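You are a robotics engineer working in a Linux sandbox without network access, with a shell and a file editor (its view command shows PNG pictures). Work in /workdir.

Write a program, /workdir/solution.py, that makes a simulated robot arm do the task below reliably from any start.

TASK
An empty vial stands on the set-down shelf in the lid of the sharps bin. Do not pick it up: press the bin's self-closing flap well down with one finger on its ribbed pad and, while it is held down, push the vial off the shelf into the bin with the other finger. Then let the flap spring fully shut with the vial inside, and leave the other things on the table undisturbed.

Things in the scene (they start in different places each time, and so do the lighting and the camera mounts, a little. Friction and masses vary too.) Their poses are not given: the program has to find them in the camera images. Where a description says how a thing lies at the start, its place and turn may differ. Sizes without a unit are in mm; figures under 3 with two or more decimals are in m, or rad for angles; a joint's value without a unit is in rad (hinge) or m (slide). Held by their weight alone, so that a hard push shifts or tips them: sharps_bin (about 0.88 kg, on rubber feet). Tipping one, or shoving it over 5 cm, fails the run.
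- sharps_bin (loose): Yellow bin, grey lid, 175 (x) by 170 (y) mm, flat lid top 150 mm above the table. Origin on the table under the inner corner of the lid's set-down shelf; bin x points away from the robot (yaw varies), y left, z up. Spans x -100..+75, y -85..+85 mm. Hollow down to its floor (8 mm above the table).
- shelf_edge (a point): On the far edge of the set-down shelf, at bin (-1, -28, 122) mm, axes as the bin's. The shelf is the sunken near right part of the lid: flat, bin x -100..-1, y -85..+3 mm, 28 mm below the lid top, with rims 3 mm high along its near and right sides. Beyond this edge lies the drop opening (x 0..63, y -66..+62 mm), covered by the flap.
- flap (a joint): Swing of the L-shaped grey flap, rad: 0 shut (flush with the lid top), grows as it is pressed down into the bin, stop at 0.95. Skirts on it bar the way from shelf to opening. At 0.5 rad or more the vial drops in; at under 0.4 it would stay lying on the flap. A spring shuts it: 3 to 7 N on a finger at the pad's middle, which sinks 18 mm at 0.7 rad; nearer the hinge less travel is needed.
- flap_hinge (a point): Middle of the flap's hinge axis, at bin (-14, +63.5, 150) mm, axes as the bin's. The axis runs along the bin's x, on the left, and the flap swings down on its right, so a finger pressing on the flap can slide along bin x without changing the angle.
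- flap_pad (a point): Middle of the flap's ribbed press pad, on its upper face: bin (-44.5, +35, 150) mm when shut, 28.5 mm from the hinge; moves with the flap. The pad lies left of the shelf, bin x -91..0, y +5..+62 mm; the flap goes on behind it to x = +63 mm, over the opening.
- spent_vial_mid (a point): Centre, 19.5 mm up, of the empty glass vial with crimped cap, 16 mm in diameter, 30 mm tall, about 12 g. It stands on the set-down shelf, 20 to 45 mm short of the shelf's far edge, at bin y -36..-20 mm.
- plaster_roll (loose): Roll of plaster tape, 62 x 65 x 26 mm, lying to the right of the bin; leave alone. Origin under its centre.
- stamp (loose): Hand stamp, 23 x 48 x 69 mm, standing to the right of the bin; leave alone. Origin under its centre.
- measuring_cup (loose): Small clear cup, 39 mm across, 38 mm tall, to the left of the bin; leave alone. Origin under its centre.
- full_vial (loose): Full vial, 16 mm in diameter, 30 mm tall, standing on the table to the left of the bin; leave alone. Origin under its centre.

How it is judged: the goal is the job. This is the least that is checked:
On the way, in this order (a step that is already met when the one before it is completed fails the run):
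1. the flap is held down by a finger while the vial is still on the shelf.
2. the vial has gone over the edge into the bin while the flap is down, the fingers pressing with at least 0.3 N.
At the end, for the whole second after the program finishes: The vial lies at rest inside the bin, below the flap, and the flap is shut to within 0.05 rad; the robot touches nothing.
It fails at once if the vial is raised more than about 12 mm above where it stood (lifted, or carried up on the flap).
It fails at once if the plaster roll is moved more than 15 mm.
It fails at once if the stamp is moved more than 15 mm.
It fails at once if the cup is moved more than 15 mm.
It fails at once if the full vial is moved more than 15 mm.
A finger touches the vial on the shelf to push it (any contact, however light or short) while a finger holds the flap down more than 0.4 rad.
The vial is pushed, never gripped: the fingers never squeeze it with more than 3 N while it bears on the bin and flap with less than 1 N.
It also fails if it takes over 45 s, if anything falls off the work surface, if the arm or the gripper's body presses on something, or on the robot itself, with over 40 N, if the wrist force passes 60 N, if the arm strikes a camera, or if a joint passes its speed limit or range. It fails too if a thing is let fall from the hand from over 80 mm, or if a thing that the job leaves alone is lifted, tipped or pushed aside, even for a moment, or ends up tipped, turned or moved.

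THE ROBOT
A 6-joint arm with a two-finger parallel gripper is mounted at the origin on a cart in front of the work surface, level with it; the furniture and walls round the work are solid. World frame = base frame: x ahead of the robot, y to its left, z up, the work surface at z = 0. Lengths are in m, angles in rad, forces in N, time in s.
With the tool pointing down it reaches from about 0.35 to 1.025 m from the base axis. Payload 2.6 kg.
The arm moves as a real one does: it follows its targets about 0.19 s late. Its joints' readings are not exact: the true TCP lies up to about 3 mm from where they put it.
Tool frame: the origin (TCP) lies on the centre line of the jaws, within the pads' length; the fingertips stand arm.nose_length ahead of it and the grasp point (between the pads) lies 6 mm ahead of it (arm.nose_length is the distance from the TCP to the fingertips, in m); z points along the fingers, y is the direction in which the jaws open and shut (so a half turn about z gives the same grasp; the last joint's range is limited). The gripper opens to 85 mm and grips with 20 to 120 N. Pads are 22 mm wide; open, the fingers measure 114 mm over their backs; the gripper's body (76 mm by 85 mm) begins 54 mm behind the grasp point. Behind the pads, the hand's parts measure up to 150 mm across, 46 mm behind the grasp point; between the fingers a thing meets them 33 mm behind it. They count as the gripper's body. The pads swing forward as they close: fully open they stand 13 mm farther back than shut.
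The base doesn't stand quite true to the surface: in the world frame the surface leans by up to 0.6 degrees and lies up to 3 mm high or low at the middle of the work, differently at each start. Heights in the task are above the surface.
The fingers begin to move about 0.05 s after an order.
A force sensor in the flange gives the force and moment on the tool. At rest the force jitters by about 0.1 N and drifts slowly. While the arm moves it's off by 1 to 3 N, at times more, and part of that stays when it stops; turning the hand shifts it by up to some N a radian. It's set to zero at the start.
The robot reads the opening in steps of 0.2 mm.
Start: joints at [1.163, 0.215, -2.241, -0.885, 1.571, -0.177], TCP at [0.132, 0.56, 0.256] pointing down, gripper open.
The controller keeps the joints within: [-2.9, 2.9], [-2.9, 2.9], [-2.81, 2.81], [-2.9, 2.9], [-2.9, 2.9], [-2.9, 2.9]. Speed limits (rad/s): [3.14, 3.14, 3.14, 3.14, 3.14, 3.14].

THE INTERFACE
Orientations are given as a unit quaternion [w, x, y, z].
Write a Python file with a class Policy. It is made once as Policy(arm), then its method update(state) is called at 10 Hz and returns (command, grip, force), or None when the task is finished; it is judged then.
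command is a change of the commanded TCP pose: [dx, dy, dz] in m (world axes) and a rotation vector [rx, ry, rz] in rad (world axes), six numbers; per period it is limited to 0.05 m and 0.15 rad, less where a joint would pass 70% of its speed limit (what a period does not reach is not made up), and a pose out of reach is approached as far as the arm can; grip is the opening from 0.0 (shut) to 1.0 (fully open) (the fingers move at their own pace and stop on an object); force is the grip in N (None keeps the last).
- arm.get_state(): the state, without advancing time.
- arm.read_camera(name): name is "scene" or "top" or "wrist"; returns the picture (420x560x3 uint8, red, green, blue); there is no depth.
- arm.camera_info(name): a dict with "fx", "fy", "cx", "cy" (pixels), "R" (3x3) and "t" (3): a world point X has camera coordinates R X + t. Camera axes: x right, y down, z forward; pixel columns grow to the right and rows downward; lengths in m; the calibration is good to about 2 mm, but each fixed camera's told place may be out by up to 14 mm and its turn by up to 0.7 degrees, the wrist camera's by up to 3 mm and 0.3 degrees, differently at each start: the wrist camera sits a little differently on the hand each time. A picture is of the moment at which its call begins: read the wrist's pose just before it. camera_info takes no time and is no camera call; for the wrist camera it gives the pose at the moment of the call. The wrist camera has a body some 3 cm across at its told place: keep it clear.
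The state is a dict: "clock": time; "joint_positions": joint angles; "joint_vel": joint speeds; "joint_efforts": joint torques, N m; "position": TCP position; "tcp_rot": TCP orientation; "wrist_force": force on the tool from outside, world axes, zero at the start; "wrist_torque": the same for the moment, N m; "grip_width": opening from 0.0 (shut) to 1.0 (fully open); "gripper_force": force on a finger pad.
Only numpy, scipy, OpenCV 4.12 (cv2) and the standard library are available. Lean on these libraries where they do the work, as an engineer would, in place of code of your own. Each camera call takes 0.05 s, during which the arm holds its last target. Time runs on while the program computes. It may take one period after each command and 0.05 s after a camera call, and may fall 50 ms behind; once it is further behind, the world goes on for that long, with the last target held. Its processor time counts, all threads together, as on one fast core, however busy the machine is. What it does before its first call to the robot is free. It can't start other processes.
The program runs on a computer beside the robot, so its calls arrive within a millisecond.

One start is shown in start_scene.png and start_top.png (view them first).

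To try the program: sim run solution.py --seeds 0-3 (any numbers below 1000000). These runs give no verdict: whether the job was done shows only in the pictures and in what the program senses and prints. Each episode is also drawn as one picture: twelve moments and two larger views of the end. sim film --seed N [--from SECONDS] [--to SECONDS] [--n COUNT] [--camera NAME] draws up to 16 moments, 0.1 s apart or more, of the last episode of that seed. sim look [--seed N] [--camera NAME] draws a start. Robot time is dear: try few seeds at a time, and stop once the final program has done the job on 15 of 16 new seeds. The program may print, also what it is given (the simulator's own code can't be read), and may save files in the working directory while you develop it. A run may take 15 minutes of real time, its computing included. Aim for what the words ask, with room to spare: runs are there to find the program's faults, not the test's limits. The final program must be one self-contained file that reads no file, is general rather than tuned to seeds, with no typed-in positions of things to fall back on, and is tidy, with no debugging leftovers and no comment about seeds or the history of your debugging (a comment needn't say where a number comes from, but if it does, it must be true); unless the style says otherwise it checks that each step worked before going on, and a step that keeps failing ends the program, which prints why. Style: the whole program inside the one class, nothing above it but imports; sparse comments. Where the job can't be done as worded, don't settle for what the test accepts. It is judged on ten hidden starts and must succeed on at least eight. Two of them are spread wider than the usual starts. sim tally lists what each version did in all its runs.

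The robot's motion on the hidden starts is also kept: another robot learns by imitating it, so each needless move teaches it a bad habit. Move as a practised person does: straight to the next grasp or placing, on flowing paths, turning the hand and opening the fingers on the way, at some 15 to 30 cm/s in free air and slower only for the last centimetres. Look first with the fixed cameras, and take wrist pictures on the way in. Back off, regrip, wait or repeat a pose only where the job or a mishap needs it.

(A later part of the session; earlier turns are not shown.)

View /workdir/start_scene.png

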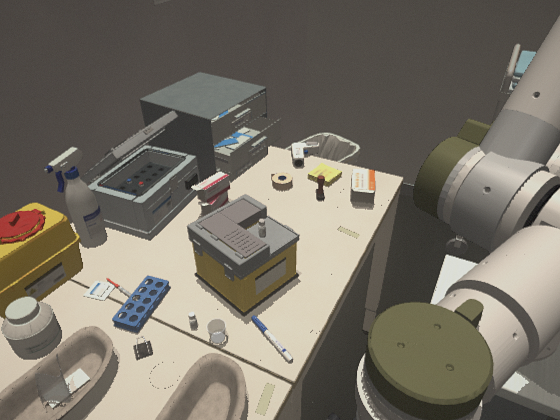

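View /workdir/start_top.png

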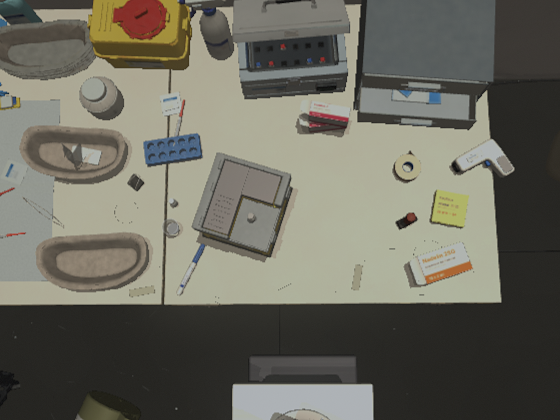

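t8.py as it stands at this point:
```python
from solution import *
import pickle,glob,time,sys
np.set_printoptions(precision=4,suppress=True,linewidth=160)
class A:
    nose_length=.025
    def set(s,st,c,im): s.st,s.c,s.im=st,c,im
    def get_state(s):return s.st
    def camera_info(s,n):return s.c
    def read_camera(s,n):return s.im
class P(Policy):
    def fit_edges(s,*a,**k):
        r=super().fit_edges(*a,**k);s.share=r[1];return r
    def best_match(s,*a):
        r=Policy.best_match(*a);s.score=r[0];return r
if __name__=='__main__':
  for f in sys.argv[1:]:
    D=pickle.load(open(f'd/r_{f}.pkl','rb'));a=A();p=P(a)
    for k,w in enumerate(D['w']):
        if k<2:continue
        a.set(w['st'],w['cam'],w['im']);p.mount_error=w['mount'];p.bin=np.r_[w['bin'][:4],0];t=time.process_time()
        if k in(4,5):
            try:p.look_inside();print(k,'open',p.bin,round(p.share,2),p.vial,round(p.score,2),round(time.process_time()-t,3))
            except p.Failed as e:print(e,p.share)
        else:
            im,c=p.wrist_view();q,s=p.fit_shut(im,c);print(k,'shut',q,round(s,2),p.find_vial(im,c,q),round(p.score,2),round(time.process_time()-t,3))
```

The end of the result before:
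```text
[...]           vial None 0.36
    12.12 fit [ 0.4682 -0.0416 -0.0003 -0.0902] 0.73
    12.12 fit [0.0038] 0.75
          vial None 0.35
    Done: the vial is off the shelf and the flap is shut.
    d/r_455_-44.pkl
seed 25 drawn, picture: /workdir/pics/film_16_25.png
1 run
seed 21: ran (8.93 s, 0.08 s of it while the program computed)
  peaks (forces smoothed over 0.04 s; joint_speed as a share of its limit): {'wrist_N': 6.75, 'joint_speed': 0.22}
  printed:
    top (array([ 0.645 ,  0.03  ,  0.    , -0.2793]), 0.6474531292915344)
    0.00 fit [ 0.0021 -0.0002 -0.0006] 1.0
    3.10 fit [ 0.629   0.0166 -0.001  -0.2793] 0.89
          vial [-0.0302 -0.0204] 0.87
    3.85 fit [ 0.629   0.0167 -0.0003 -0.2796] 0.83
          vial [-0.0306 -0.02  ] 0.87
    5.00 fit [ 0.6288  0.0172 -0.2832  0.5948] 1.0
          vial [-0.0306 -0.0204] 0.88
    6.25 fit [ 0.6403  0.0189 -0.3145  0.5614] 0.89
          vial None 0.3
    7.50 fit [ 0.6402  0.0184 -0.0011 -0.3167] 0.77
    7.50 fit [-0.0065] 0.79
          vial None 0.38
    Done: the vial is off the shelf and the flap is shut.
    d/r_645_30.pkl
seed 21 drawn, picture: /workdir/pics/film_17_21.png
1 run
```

```bash
cd /workdir; cat > t9.py <<'E'
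from t8 import *
D=pickle.load(open('d/r_645_30.pkl','rb'));a=A();p=P(a)
for w in D['w'][6:]:
    a.set(w['st'],w['cam'],w['im']);p.mount_error=w['mount'];p.bin=w['bin']
    im,c=p.wrist_view();pose,_=p.fit_shut(im,c);model=p.bin_model(p.LID_EDGES,p.FLAP_EDGES)
    print(w['st']['position'][2],pose,p.fit_edges(im,c,lambda a:model(np.r_[pose[:4],a]),np.zeros(1),(12,6,3)))
E=pickle.load(open('d/r_455_-44.pkl','rb'))
g=lambda W:cv2.hconcat([cv2.resize(w['im'][...,::-1],None,fx=.6,fy=.6) for w in W])
cv2.imwrite('z.png',cv2.vconcat([g(D['w'][5:11]),g(E['w'][5:11])]))
E
python3 t9.py
```

View /workdir/z.png

```bash
cd /workdir; cat solution.py; awk 'length>120' solution.py
```

```text
0.15095015811066756 [ 0.6399  0.0181  0.     -0.3127  0.    ] (array([0.0015]), np.float64(0.627906976744186))
0.1568771289813116 [ 0.6399  0.0181 -0.0001 -0.3146  0.    ] (array([-0.0001]), np.float64(0.6304347826086957))
0.16965832340735418 [ 0.6401  0.0183 -0.0008 -0.316   0.    ] (array([-0.0135]), np.float64(0.7777777777777778))
0.18418773522219456 [ 0.6401  0.0184 -0.001  -0.3155  0.    ] (array([0.0085]), np.float64(0.7288135593220338))
0.2261979174631503 [ 0.6402  0.0184 -0.0011 -0.3167  0.    ] (array([-0.0065]), np.float64(0.7857142857142857))
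```

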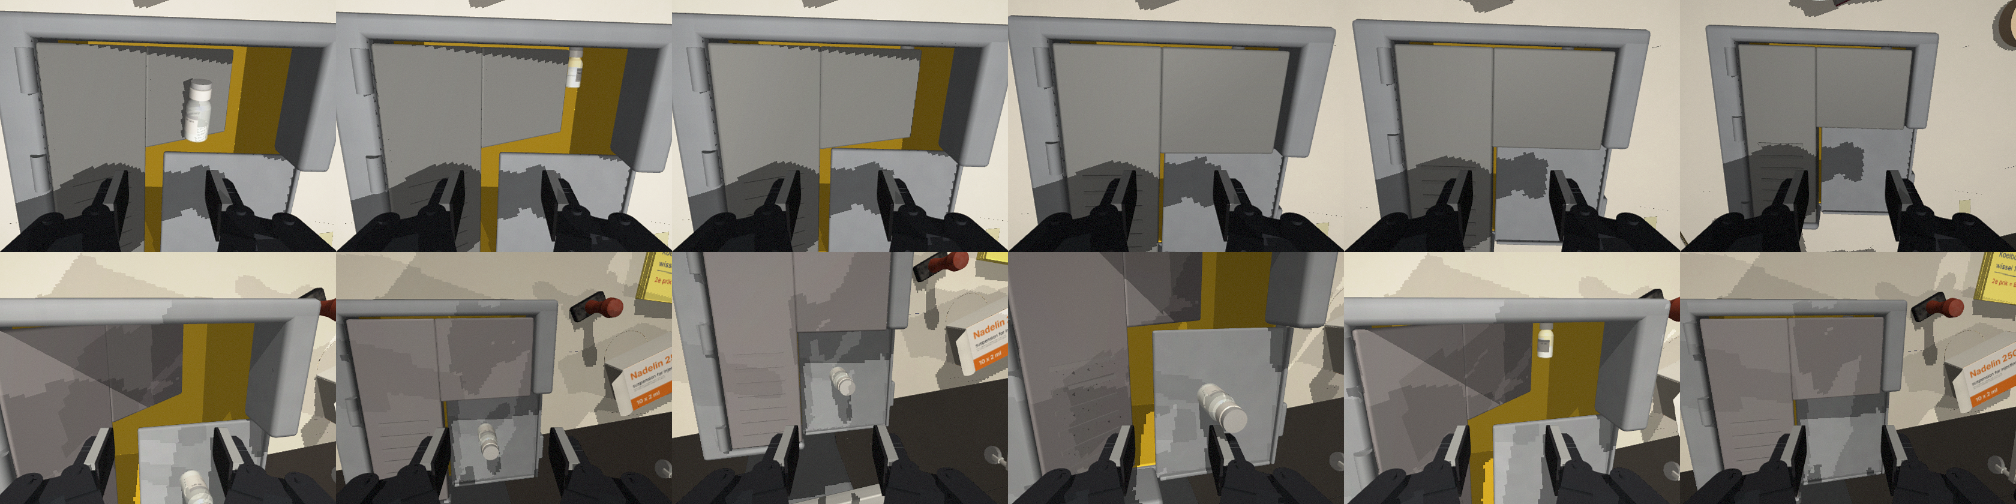

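```text
import cv2
import numpy as np
from scipy.interpolate import CubicHermiteSpline
from scipy.optimize import least_squares
from scipy.spatial.transform import Rotation


class Policy:
    """One finger holds the bin's flap down while the other sweeps the vial off the shelf.

    The hand leans so that it presses far from the hinge, where the spring is weakest:
    the sliding finger would otherwise drag the bin along.
    The bin's pose is (x, y, z, yaw, flap angle) and the hand's is (x, y, z, yaw, lean).
    """

    class Failed(Exception):
        pass

    PERIOD, LAG, TRIES = 0.1, 0.19, 3

    # Bin frame.
    LID_Z = 0.150
    HINGE = np.array([0, 0.0635, LID_Z])
    CAP_Z, CAP_RADIUS, VIAL_RADIUS = 0.160, 0.0063, 0.008
    LID_EDGES = np.array([
        [(-95, 84.5, 148.5), (70, 84.5, 148.5)], [(5, -84.5, 148.5), (70, -84.5, 148.5)],
        [(-99.5, 10, 148.5), (-99.5, 80, 148.5)], [(74.5, -80, 148.5), (74.5, 80, 148.5)]]) / 1000
    FLAP_EDGES = np.array([
        [(-88, 62, 150), (60, 62, 150)], [(4, -66, 150), (60, -66, 150)],
        [(-91, 9, 150), (-91, 58, 150)], [(63, -62, 150), (63, 58, 150)],
        [(-88, 5.3, 150), (60, 5.3, 150)], [(1, -62, 150), (1, 1, 150)]]) / 1000
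    # Borders of the yellow inside when the flap is down, with the yellow on their right.
    SHELF_BORDER = np.array([[(-1, 0, 122), (-1, -55, 122)], [(-70, 3, 122), (-4, 3, 122)]]) / 1000
    FLAP_BORDER = np.array([
        [(50, -66, 150), (4, -66, 150)], [(0.5, -62, 150), (0.5, 1, 150)], [(-3, 5, 150), (-70, 5, 150)]]) / 1000

    # Tool frame. STRIPS outlines the bright sides of the open pads, all in the same sense.
    STROKE, PAD_HALF_WIDTH, PAD_THICKNESS = 0.085, 0.011, 0.007
    STRIPS = np.array([
        [(11, 43.8, 2), (11, 43.8, -24)], [(11, 48.8, -24), (11, 48.8, 2)],
        [(11, 48, 6), (11, 44.5, 6)], [(11, -44.5, 6), (11, -48, 6)],
        [(11, -43.8, -24), (11, -43.8, 2)], [(11, -48.8, 2), (11, -48.8, -24)]]) / 1000

    # Heights of the pushing fingertip, and the other fingertip's distance from the hinge.
    LOOK_Z, HOVER_Z, PUSH_Z = 0.250, 0.188, 0.130
    LEVER = 0.052

    # How well a cap must match where the vial is expected, and where it should be gone.
    LIKELY, SURE = 0.45, 0.6

    def __init__(self, arm):
        cv2.setNumThreads(1)
        self.arm = arm
        self.mount_error = np.zeros(3)
        self.bin = None
        self.vial = None
        self.press_angle = 0.67
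        self.grip = 1.0
        self.velocity = np.zeros(5)
        self.offset = np.zeros(3)
        self.sent, self.sent_at = [], []
        self.job = self.run()

    def update(self, state):
        self.track_offset(state)
        before = self.pose
        try:
            next(self.job)
        except StopIteration:
            return None
        except self.Failed as reason:
            print(f"Stopped: {reason}.")
            return None
        self.sent.append(self.pose[:3] - self.offset)
        turn = Rotation.from_euler("ZX", self.pose[3:]) * Rotation.from_euler("ZX", before[3:]).inv()
        return np.r_[self.sent[-1] - self.sent[-2], turn.as_rotvec()], self.grip, 60.0

    # The job

    def run(self):
        self.find_bin()
        self.calibrate_wrist()
        yield from self.approach()
        for _ in range(self.TRIES):
            yield from self.press()
            yield from self.push()
            yield from self.release()
            if self.vial is None:
                print("Done: the vial is off the shelf and the flap is shut.")
                return
            yield from self.move(self.behind_vial(self.HOVER_Z + 0.02), 0.7, (0, 0, -0.05))
        raise self.Failed("the finger keeps missing the vial")

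    def approach(self):
        above = self.aim(-0.058, -0.028, self.LOOK_Z)
        distance = np.linalg.norm(above[:3] - self.pose[:3])
        heading = (above[:3] - self.pose[:3]) / distance
        above[:3] -= 0.01 * heading
        yield from self.move(above, distance / 0.23, 0.04 * heading + (0, 0, -0.09))
        yield from self.look()
        yield from self.move(self.behind_vial(self.HOVER_Z), 0.7, (0, 0, -0.09))

    def look(self):
        for _ in range(self.TRIES):
            image, cam = self.wrist_view()
            pose, share = self.fit_shut(image, cam)
            vial = self.find_vial(image, cam, pose, self.LIKELY)
            if share > 0.5 and vial is not None:
                self.bin, self.vial = pose, vial
                return
            yield from self.move(self.pose, 0.4)
        raise self.Failed("the wrist camera cannot find the lid and a vial standing on its shelf")

    def press(self):
        yield from self.look()
        yield from self.move(self.behind_vial(self.PUSH_Z), 1.0)
        yield from self.move(self.pose, 0.1)
        for _ in range(self.TRIES):
            self.look_inside(self.LIKELY)
            if self.vial is None:
                raise self.Failed("the vial is no longer standing on the shelf")
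            if self.bin[4] > 0.56:
                return
            self.press_angle = min(self.press_angle + 0.05, 0.8)
            yield from self.move(self.behind_vial(self.PUSH_Z), 0.5)
        raise self.Failed("the flap is not seen to go down far enough")

    def push(self):
        """Sweep past the shelf's edge, and on again if the bin gave way and the vial is still ahead."""
        for _ in range(self.TRIES + 1):
            goal = self.aim(0.004 - self.PAD_HALF_WIDTH, self.vial[1], self.PUSH_Z)
            yield from self.move(goal, max(0.5, np.linalg.norm(goal[:3] - self.pose[:3]) / 0.055))
            yield from self.move(self.pose, 0.3)
            self.look_inside(self.SURE)
            if self.vial is None:
                return
            hand_x = (self.pose[:2] - self.bin[:2]) @ (np.cos(self.bin[3]), np.sin(self.bin[3]))
            if self.vial[0] < hand_x + self.PAD_HALF_WIDTH:
                return
        raise self.Failed("the vial does not go over the edge")

    def release(self):
        # Rising along the flap's swing keeps the finger from shoving the bin sideways.
        rise = self.place((0, 0, 0, self.bin[3]), (0, -0.02, 0.075))
        yield from self.move(self.pose + np.r_[rise, 0, 0], 0.8)
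        model = self.bin_model(self.LID_EDGES, self.FLAP_EDGES)
        for _ in range(self.TRIES):
            yield from self.move(self.pose, 0.2)
            image, cam = self.wrist_view()
            pose, _ = self.fit_shut(image, cam)
            angle, share = self.fit_edges(image, cam, lambda a: model(np.r_[pose[:4], a]), np.zeros(1), (12, 6, 3))
            if share > 0.45 and abs(angle[0]) < 0.05:
                self.bin, self.vial = pose, self.find_vial(image, cam, pose, self.SURE)
                return
        raise self.Failed("the flap is not seen to shut")

    # Motion

    def aim(self, x, lane, height):
        """Set the jaws for pushing along bin y = lane; gives the hand's pose with that fingertip at x, height."""
        presser = self.HINGE[1:] - self.LEVER * np.array([np.cos(self.press_angle), np.sin(self.press_angle)])
        pusher = np.array([lane - 0.001, self.PUSH_Z])
        span = np.linalg.norm(presser - pusher)
        across = (presser - pusher) / span
        gap = span - 1.5 * self.PAD_THICKNESS
        self.grip = min(gap / self.STROKE, 1.0)
        nose = self.arm.nose_length - 0.013 * self.grip ** 2.5
        y, z = pusher + across * (gap + self.PAD_THICKNESS) / 2 + nose * np.array([-across[1], across[0]])
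        tcp = self.place(self.bin, (x, y, z + height - self.PUSH_Z))
        return np.r_[tcp, self.bin[3], np.arcsin(across[1])]

    def behind_vial(self, height):
        x = max(self.vial[0] - self.VIAL_RADIUS - 0.007, -0.065) - self.PAD_HALF_WIDTH
        return self.aim(x, self.vial[1], height)

    def move(self, goal, duration, end_velocity=(0, 0, 0)):
        ticks = round(duration / self.PERIOD)
        times = np.arange(ticks + 1) * self.PERIOD
        path = CubicHermiteSpline(times[[0, -1]], [self.pose, goal], [self.velocity, np.r_[end_velocity, 0, 0]])
        for t in times[1:]:
            self.pose, self.velocity = path(t), path(t, 1)
            yield

    def track_offset(self, state):
        """Estimate how far the TCP stays from its commanded place, the arm's lag aside."""
        self.sent_at.append(state["clock"])
        if not self.sent:
            position, tool = self.tool_frame()
            self.sent.append(position)
            self.pose = np.r_[position, np.arctan2(tool[1, 0], tool[0, 0]), 0]
        moments = state["clock"] - self.LAG + np.linspace(-0.1, 0.1, 5)
        expected = [np.interp(moments, self.sent_at, axis).mean() for axis in np.transpose(self.sent)]
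        self.offset += 0.15 * (state["position"] - expected - self.offset)

    # Perception

    def find_bin(self):
        image, cam = self.view("top")
        work_area = np.array([0.6, 0.05, 0, 0])
        self.bin, score = self.search_lid(image, cam, work_area, (0.25, 0.35), np.arange(-60, 61, 4), 0.0025)
        if score < 0.35:
            raise self.Failed("the top camera cannot find the bin")

    def calibrate_wrist(self):
        """Find the wrist camera's mounting error from where it sees the pads."""
        tcp, tool = self.tool_frame()
        image, cam = self.view("wrist")
        pieces = self.split(self.STRIPS, 0.005)
        error, share = self.fit_edges(image, cam, lambda e: (pieces + e) @ tool.T + tcp,
                                      np.zeros(3), (14, 6, 3), signed=True)
        if share > 0.7 and np.linalg.norm(error) < 0.007:
            self.mount_error = error
        else:
            print("The pads are not seen clearly: using the wrist camera's stated mount.")

    def fit_shut(self, image, cam):
        guess, _ = self.search_lid(image, cam, self.bin, (0.04, 0.04), np.arange(-6, 7, 3), 0.00125)
        model = self.bin_model(self.LID_EDGES, self.FLAP_EDGES)
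        fit, share = self.fit_edges(image, cam, lambda p: model(np.r_[p, 0]), guess, (9, 5, 3))
        return np.r_[fit, 0], share

    def look_inside(self, least_match):
        """Update the flap's angle (zero unless it is seen open), the bin's place and the vial's."""
        image, cam = self.wrist_view()
        yellow = cv2.transform(image, np.array([[0.5, 0.5, -1]]))
        model, z = self.bin_model(self.SHELF_BORDER, self.FLAP_BORDER), self.bin[2]
        guess = np.r_[self.bin[[0, 1, 3]], self.press_angle]
        fit, share = self.fit_edges(yellow, cam, lambda p: model(np.insert(p, 2, z)), guess, (45, 20, 8, 4), signed=True)
        self.bin = np.insert(fit, 2, z) if share > 0.5 else np.r_[self.bin[:4], 0]
        self.vial = self.find_vial(image, cam, self.bin, least_match)

    def bin_model(self, fixed, swinging):
        """A function from the bin's pose to short pieces of the given edges in the world."""
        fixed, swinging = self.split(fixed, 0.015), self.split(swinging, 0.015) - self.HINGE

        def model(pose):
            swing = Rotation.from_rotvec((pose[4], 0, 0)).as_matrix()
            return self.place(pose, np.concatenate([fixed, swinging @ swing.T + self.HINGE]))

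        return model

    def search_lid(self, image, cam, around, span, degrees, step):
        """Best match of the lid's outline within a span and a set of turns about a pose."""
        half = 0.135
        xs, ys = (np.arange(-s - half, s + half, step) for s in span)
        field = cv2.pyrDown(self.edge_field(self.plan_view(image, cam, around, self.LID_Z, xs, ys), 0.02))
        n = int(half / step / 2)
        outline = np.concatenate([self.LID_EDGES, self.FLAP_EDGES])
        found = []
        for turn in np.radians(degrees):
            template = np.zeros((2 * n + 1, 2 * n + 1, 2), np.float32)
            for a, b in self.place((0, 0, 0, turn), outline)[..., :2] / (2 * step) + n:
                angle = 2 * np.arctan2(*(b - a)[::-1])
                cv2.line(template, np.int32(16 * a), np.int32(16 * b), (-np.cos(angle), -np.sin(angle)), shift=4)
            score, i, j = self.best_match(field, template / np.sum(template ** 2))
            found.append((score, *self.place(around, (xs[2 * i], ys[2 * j], 0)), around[3] + turn))
        score, *pose = max(found)
        return np.array(pose), score

    def find_vial(self, image, cam, pose, least_match):
        """Bin (x, y) of a vial standing on the shelf, from its cap's rim, or None."""
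        step = 0.0004
        xs, ys = np.arange(-0.075, 0.014, step), np.arange(-0.07, 0.004, step)
        view = cv2.GaussianBlur(self.plan_view(image, cam, pose, self.CAP_Z, xs, ys), (0, 0), 0.7)
        y, x = np.mgrid[-20:21, -20:21] * step
        rim = np.exp(-0.5 * ((np.hypot(x, y) - self.CAP_RADIUS) / step) ** 2)
        angle = 2 * np.arctan2(y, x)
        template = np.dstack([rim * np.cos(angle), rim * np.sin(angle)]) / rim.sum()
        score, i, j = self.best_match(self.edge_field(view, 0.012), np.float32(template))
        return np.array([xs[i], ys[j]]) if score > least_match else None

    def fit_edges(self, image, cam, model, guess, reaches, signed=False):
        """Pull the projected pieces of a model onto nearby edges; also gives the share that fit."""
        for reach in reaches:
            ends = self.project(cam, model(guess))
            along = ends[:, 1] - ends[:, 0]
            normal = along[:, ::-1] * (1, -1) / np.linalg.norm(along, axis=1, keepdims=True)
            steps = np.arange(-reach - 1, reach + 1.1, 0.5)
            lines = np.linspace(ends[:, 0], ends[:, 1], 16, axis=1)
            grid = lines[:, None] + normal[:, None, None] * steps[:, None, None]
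            shade = self.sample(image, grid).mean(axis=2)
            slope, steps = shade[:, 4:] - shade[:, :-4], steps[2:-2]
            seen = np.isfinite(slope).all(axis=(1, 2))
            strength = np.nan_to_num(slope.sum(axis=2).clip(0) if signed else np.linalg.norm(slope, axis=2))
            peak = strength.max(axis=1)
            crest = strength ** 2 * (abs(steps - steps[strength.argmax(axis=1), None]) <= 1) + 1e-9
            target = np.sum(ends.mean(axis=1) * normal, axis=1) + crest @ steps / crest.sum(axis=1)
            weight = seen * peak / (peak + 0.15)

            def miss(p):
                return np.sum(self.project(cam, model(p)).mean(axis=1) * normal, axis=1) - target

            guess = guess + least_squares(lambda d: weight * miss(guess + d), np.zeros(len(guess)), x_scale=0.01,
                                          loss="soft_l1", f_scale=reach / 8, max_nfev=10).x
        fitting = seen & (abs(miss(guess)) < 1.5) & (peak > 0.04)
        return guess, fitting.sum() / max(seen.sum(), len(seen) / 2)

    def view(self, name):
        cam = self.arm.camera_info(name)
        return np.log(self.arm.read_camera(name) + np.float32(20)), cam

    def wrist_view(self):
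        _, tool = self.tool_frame()
        image, cam = self.view("wrist")
        return image, dict(cam, t=cam["t"] + cam["R"] @ tool @ self.mount_error)

    def tool_frame(self):
        state = self.arm.get_state()
        return state["position"], Rotation.from_quat(state["tcp_rot"], scalar_first=True).as_matrix()

    def plan_view(self, image, cam, pose, z, xs, ys):
        """The picture redrawn on a level grid in the frame of a pose: columns along x, rows along y."""
        size = len(xs), len(ys)
        corners = np.array([(0, 0), (-1, 0), (-1, -1), (0, -1)]) % size
        seen = self.project(cam, self.place(pose, [(xs[i], ys[j], z) for i, j in corners]))
        warp = cv2.getPerspectiveTransform(np.float32(seen), np.float32(corners))
        return cv2.warpPerspective(image, warp, size, borderMode=cv2.BORDER_REPLICATE)

    @staticmethod
    def edge_field(view, faint):
        """Edge directions as doubled angles, so that neither colour nor contrast matters."""
        gx, gy = (cv2.Sobel(view, cv2.CV_32F, *order, scale=1 / 8) for order in ((1, 0), (0, 1)))
        xx, yy, xy = (cv2.transform(a, np.full((1, 3), 1 / 3)) for a in (gx * gx, gy * gy, gx * gy))
        return np.dstack([xx - yy, 2 * xy]) / (xx + yy + faint ** 2)[..., None]

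    @staticmethod
    def best_match(field, template):
        scores = sum(cv2.matchTemplate(f, t, cv2.TM_CCORR) for f, t in zip(cv2.split(field), cv2.split(template)))
        _, score, _, (i, j) = cv2.minMaxLoc(scores)
        return score, i + len(template) // 2, j + len(template) // 2

    @staticmethod
    def sample(image, pixels):
        flat = np.float32(pixels.reshape(-1, *pixels.shape[-2:]))
        values = cv2.remap(image, flat, None, cv2.INTER_LINEAR, borderValue=(np.nan,) * 3)
        return values.reshape(*pixels.shape[:-1], -1)

    @staticmethod
    def split(edges, length):
        knots = [np.linspace(a, b, max(1, round(np.linalg.norm(b - a) / length)) + 1) for a, b in edges]
        return np.concatenate([np.stack([k[:-1], k[1:]], axis=1) for k in knots])

    @staticmethod
    def project(cam, points):
        q = points @ cam["R"].T + cam["t"]
        return q[..., :2] / q[..., 2:] * (cam["fx"], cam["fy"]) + (cam["cx"], cam["cy"])

    @staticmethod
    def place(pose, points):
        c, s = np.cos(pose[3]), np.sin(pose[3])
        return np.asarray(points) @ [[c, s, 0], [-s, c, 0], [0, 0, 1]] + pose[:3]
        fit, share = self.fit_edges(yellow, cam, lambda p: model(np.insert(p, 2, z)), guess, (45, 20, 8, 4), signed=True)
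```

```bash
cd /workdir; cat > edit.py <<'E'
s=open('solution.py').read()
def rep(a,b):
    global s
    assert s.count(a)==1,(a,s.count(a)); s=s.replace(a,b)
a=s.index('    def push(self)');b=s.index('    # Motion')
s=s[:a]+'''    def push(self):
        """Sweep past the shelf's edge, and on again if the bin gave way."""
        lane = self.vial[1]
        for _ in range(self.TRIES + 1):
            goal = self.aim(0.004 - self.PAD_HALF_WIDTH, lane, self.PUSH_Z)
            yield from self.move(goal, max(0.5, np.linalg.norm(goal[:3] - self.pose[:3]) / 0.055))
            yield from self.move(self.pose, 0.3)
            self.look_inside(self.SURE)
            forward = np.cos(self.bin[3]), np.sin(self.bin[3])
            finger_front = (self.pose[:2] - self.bin[:2]) @ forward + self.PAD_HALF_WIDTH
            if self.vial is not None and self.vial[0] > finger_front:
                lane = self.vial[1]
            elif finger_front > -0.003:
                return
        raise self.Failed("the vial does not go over the edge")

    def release(self):
        # Rising along the flap's swing keeps the finger from shoving the bin sideways.
        rise = self.place((0, 0, 0, self.bin[3]), (0, -0.02, 0.075))
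        yield from self.move(self.pose + np.r_[rise, 0, 0], 0.8)
        for _ in range(self.TRIES):
            yield from self.move(self.pose, 0.2)
            image, cam = self.wrist_view()
            pose, share = self.fit_shut(image, cam)
            if share > 0.4 and self.uncovered(image, cam, pose) < 0.01:
                self.bin, self.vial = pose, self.find_vial(image, cam, pose, self.SURE)
                return
        raise self.Failed("the flap is not seen to shut")

'''+s[b:]
rep('''        yellow = cv2.transform(image, np.array([[0.5, 0.5, -1]]))
''','')
rep('''        fit, share = self.fit_edges(yellow, cam, lambda p: model(np.insert(p, 2, z)), guess, (45, 20, 8, 4), signed=True)
''','''        fit, share = self.fit_edges(self.yellowness(image), cam, lambda p: model(np.insert(p, 2, z)),
                                    guess, (45, 20, 8, 4), signed=True)
''')
rep('''    def bin_model(self''','''    def uncovered(self, image, cam, pose):
        """Share of the drop opening through which the bin's yellow inside shows."""
        xs, ys = np.arange(0.004, 0.058, 0.001), np.arange(-0.062, 0.002, 0.001)
        return np.mean(self.plan_view(self.yellowness(image), cam, pose, self.LID_Z, xs, ys) > 0.5)

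    def bin_model(self''')
rep('''    @staticmethod
    def edge_field''','''    @staticmethod
    def yellowness(image):
        return cv2.transform(image, np.array([[0.5, 0.5, -1]]))

    @staticmethod
    def edge_field''')
rep('''    def approach(self):
''','''    def approach(self):
        """Arc in over the lid and start down, with the shelf in the wrist camera's view."""
''')
rep('''    def view(self, name):
''','''    def view(self, name):
        """A picture in log brightness, which keeps edges as strong in shadow, and its camera."""
''')
open('solution.py','w').write(s)
E
python3 edit.py; cat > t9.py <<'E'
from t8 import *
for f in ['d/r_645_30.pkl','d/r_455_-44.pkl']+sorted(glob.glob('d/old/r_*')):
  D=pickle.load(open(f,'rb'));a=A();p=P(a);o=[]
  for w in D['w'][6:]:
    a.set(w['st'],w['cam'],w['im']);p.mount_error=w['mount'];p.bin=w['bin']
    im,c=p.wrist_view();pose,s=p.fit_shut(im,c);o.append((float(round(s,2)),float(round(p.uncovered(im,c,pose),3))))
  print(f,o)
E
python3 t9.py; cp solution.py final_candidate.py; sim run solution.py --seeds 100-107
```

```text
d/r_645_30.pkl [(0.63, 0.389), (0.63, 0.241), (0.75, 0.0), (0.69, 0.0), (0.77, 0.0)]
d/r_455_-44.pkl [(0.64, 0.0), (0.88, 0.0), (0.5, 0.171), (0.45, 0.477), (0.73, 0.0)]
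d/old/r_455_-44.pkl [(0.62, 0.0)]
d/old/r_470_85.pkl [(0.64, 0.0)]
d/old/r_510_100.pkl [(0.73, 0.0)]
d/old/r_580_-19.pkl [(0.68, 0.0)]
d/old/r_580_55.pkl [(0.74, 0.0)]
d/old/r_610_-84.pkl [(0.71, 0.0)]
d/old/r_625_95.pkl [(0.79, 0.0)]
d/old/r_645_30.pkl [(0.68, 0.0)]
d/old/r_665_110.pkl [(0.78, 0.0)]
seed 100: ran (9.02 s, 0.57 s of it while the program computed)
  peaks (forces smoothed over 0.04 s; joint_speed as a share of its limit): {'wrist_N': 5.45, 'joint_speed': 0.22}
  printed:
    Done: the vial is off the shelf and the flap is shut.
seed 101: ran (9.06 s, 0.61 s of it while the program computed)
  peaks (forces smoothed over 0.04 s; joint_speed as a share of its limit): {'wrist_N': 5.42, 'joint_speed': 0.2}
  printed:
    Done: the vial is off the shelf and the flap is shut.
seed 102: ran (8.85 s, 0.7 s of it while the program computed)
  peaks (forces smoothed over 0.04 s; joint_speed as a share of its limit): {'wrist_N': 5.23, 'joint_speed': 0.24}
  printed:
    Done: the vial is off the shelf and the flap is shut.
seed 103: ran (9.11 s, 0.66 s of it while the program computed)
  peaks (forces smoothed over 0.04 s; joint_speed as a share of its limit): {'wrist_N': 5.52, 'joint_speed': 0.26}
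  printed:
    Done: the vial is off the shelf and the flap is shut.
seed 104: ran (8.5 s, 0.15 s of it while the program computed)
  peaks (forces smoothed over 0.04 s; joint_speed as a share of its limit): {'wrist_N': 4.79, 'joint_speed': 0.2}
  printed:
    Done: the vial is off the shelf and the flap is shut.
seed 105: ran (8.58 s, 0.13 s of it while the program computed)
  peaks (forces smoothed over 0.04 s; joint_speed as a share of its limit): {'wrist_N': 4.84, 'joint_speed': 0.21}
  printed:
    Done: the vial is off the shelf and the flap is shut.
seed 106: ran (8.96 s, 0.21 s of it while the program computed)
  peaks (forces smoothed over 0.04 s; joint_speed as a share of its limit): {'wrist_N': 5.31, 'joint_speed': 0.26}
  printed:
    Done: the vial is off the shelf and the flap is shut.
seed 107: ran (9.29 s, 0.14 s of it while the program computed)
  peaks (forces smoothed over 0.04 s; joint_speed as a share of its limit): {'wrist_N': 4.65, 'joint_speed': 0.24}
  printed:
    Done: the vial is off the shelf and the flap is shut.
seed 100 drawn, picture: /workdir/pics/film_25_100.png
seed 101 drawn, picture: /workdir/pics/film_25_101.png
seed 102 drawn, picture: /workdir/pics/film_25_102.png
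seed 103 drawn, picture: /workdir/pics/film_25_103.png
seed 104 drawn, picture: /workdir/pics/film_25_104.png
seed 105 drawn, picture: /workdir/pics/film_25_105.png
seed 106 drawn, picture: /workdir/pics/film_25_106.png
seed 107 drawn, picture: /workdir/pics/film_25_107.png
8 run
```

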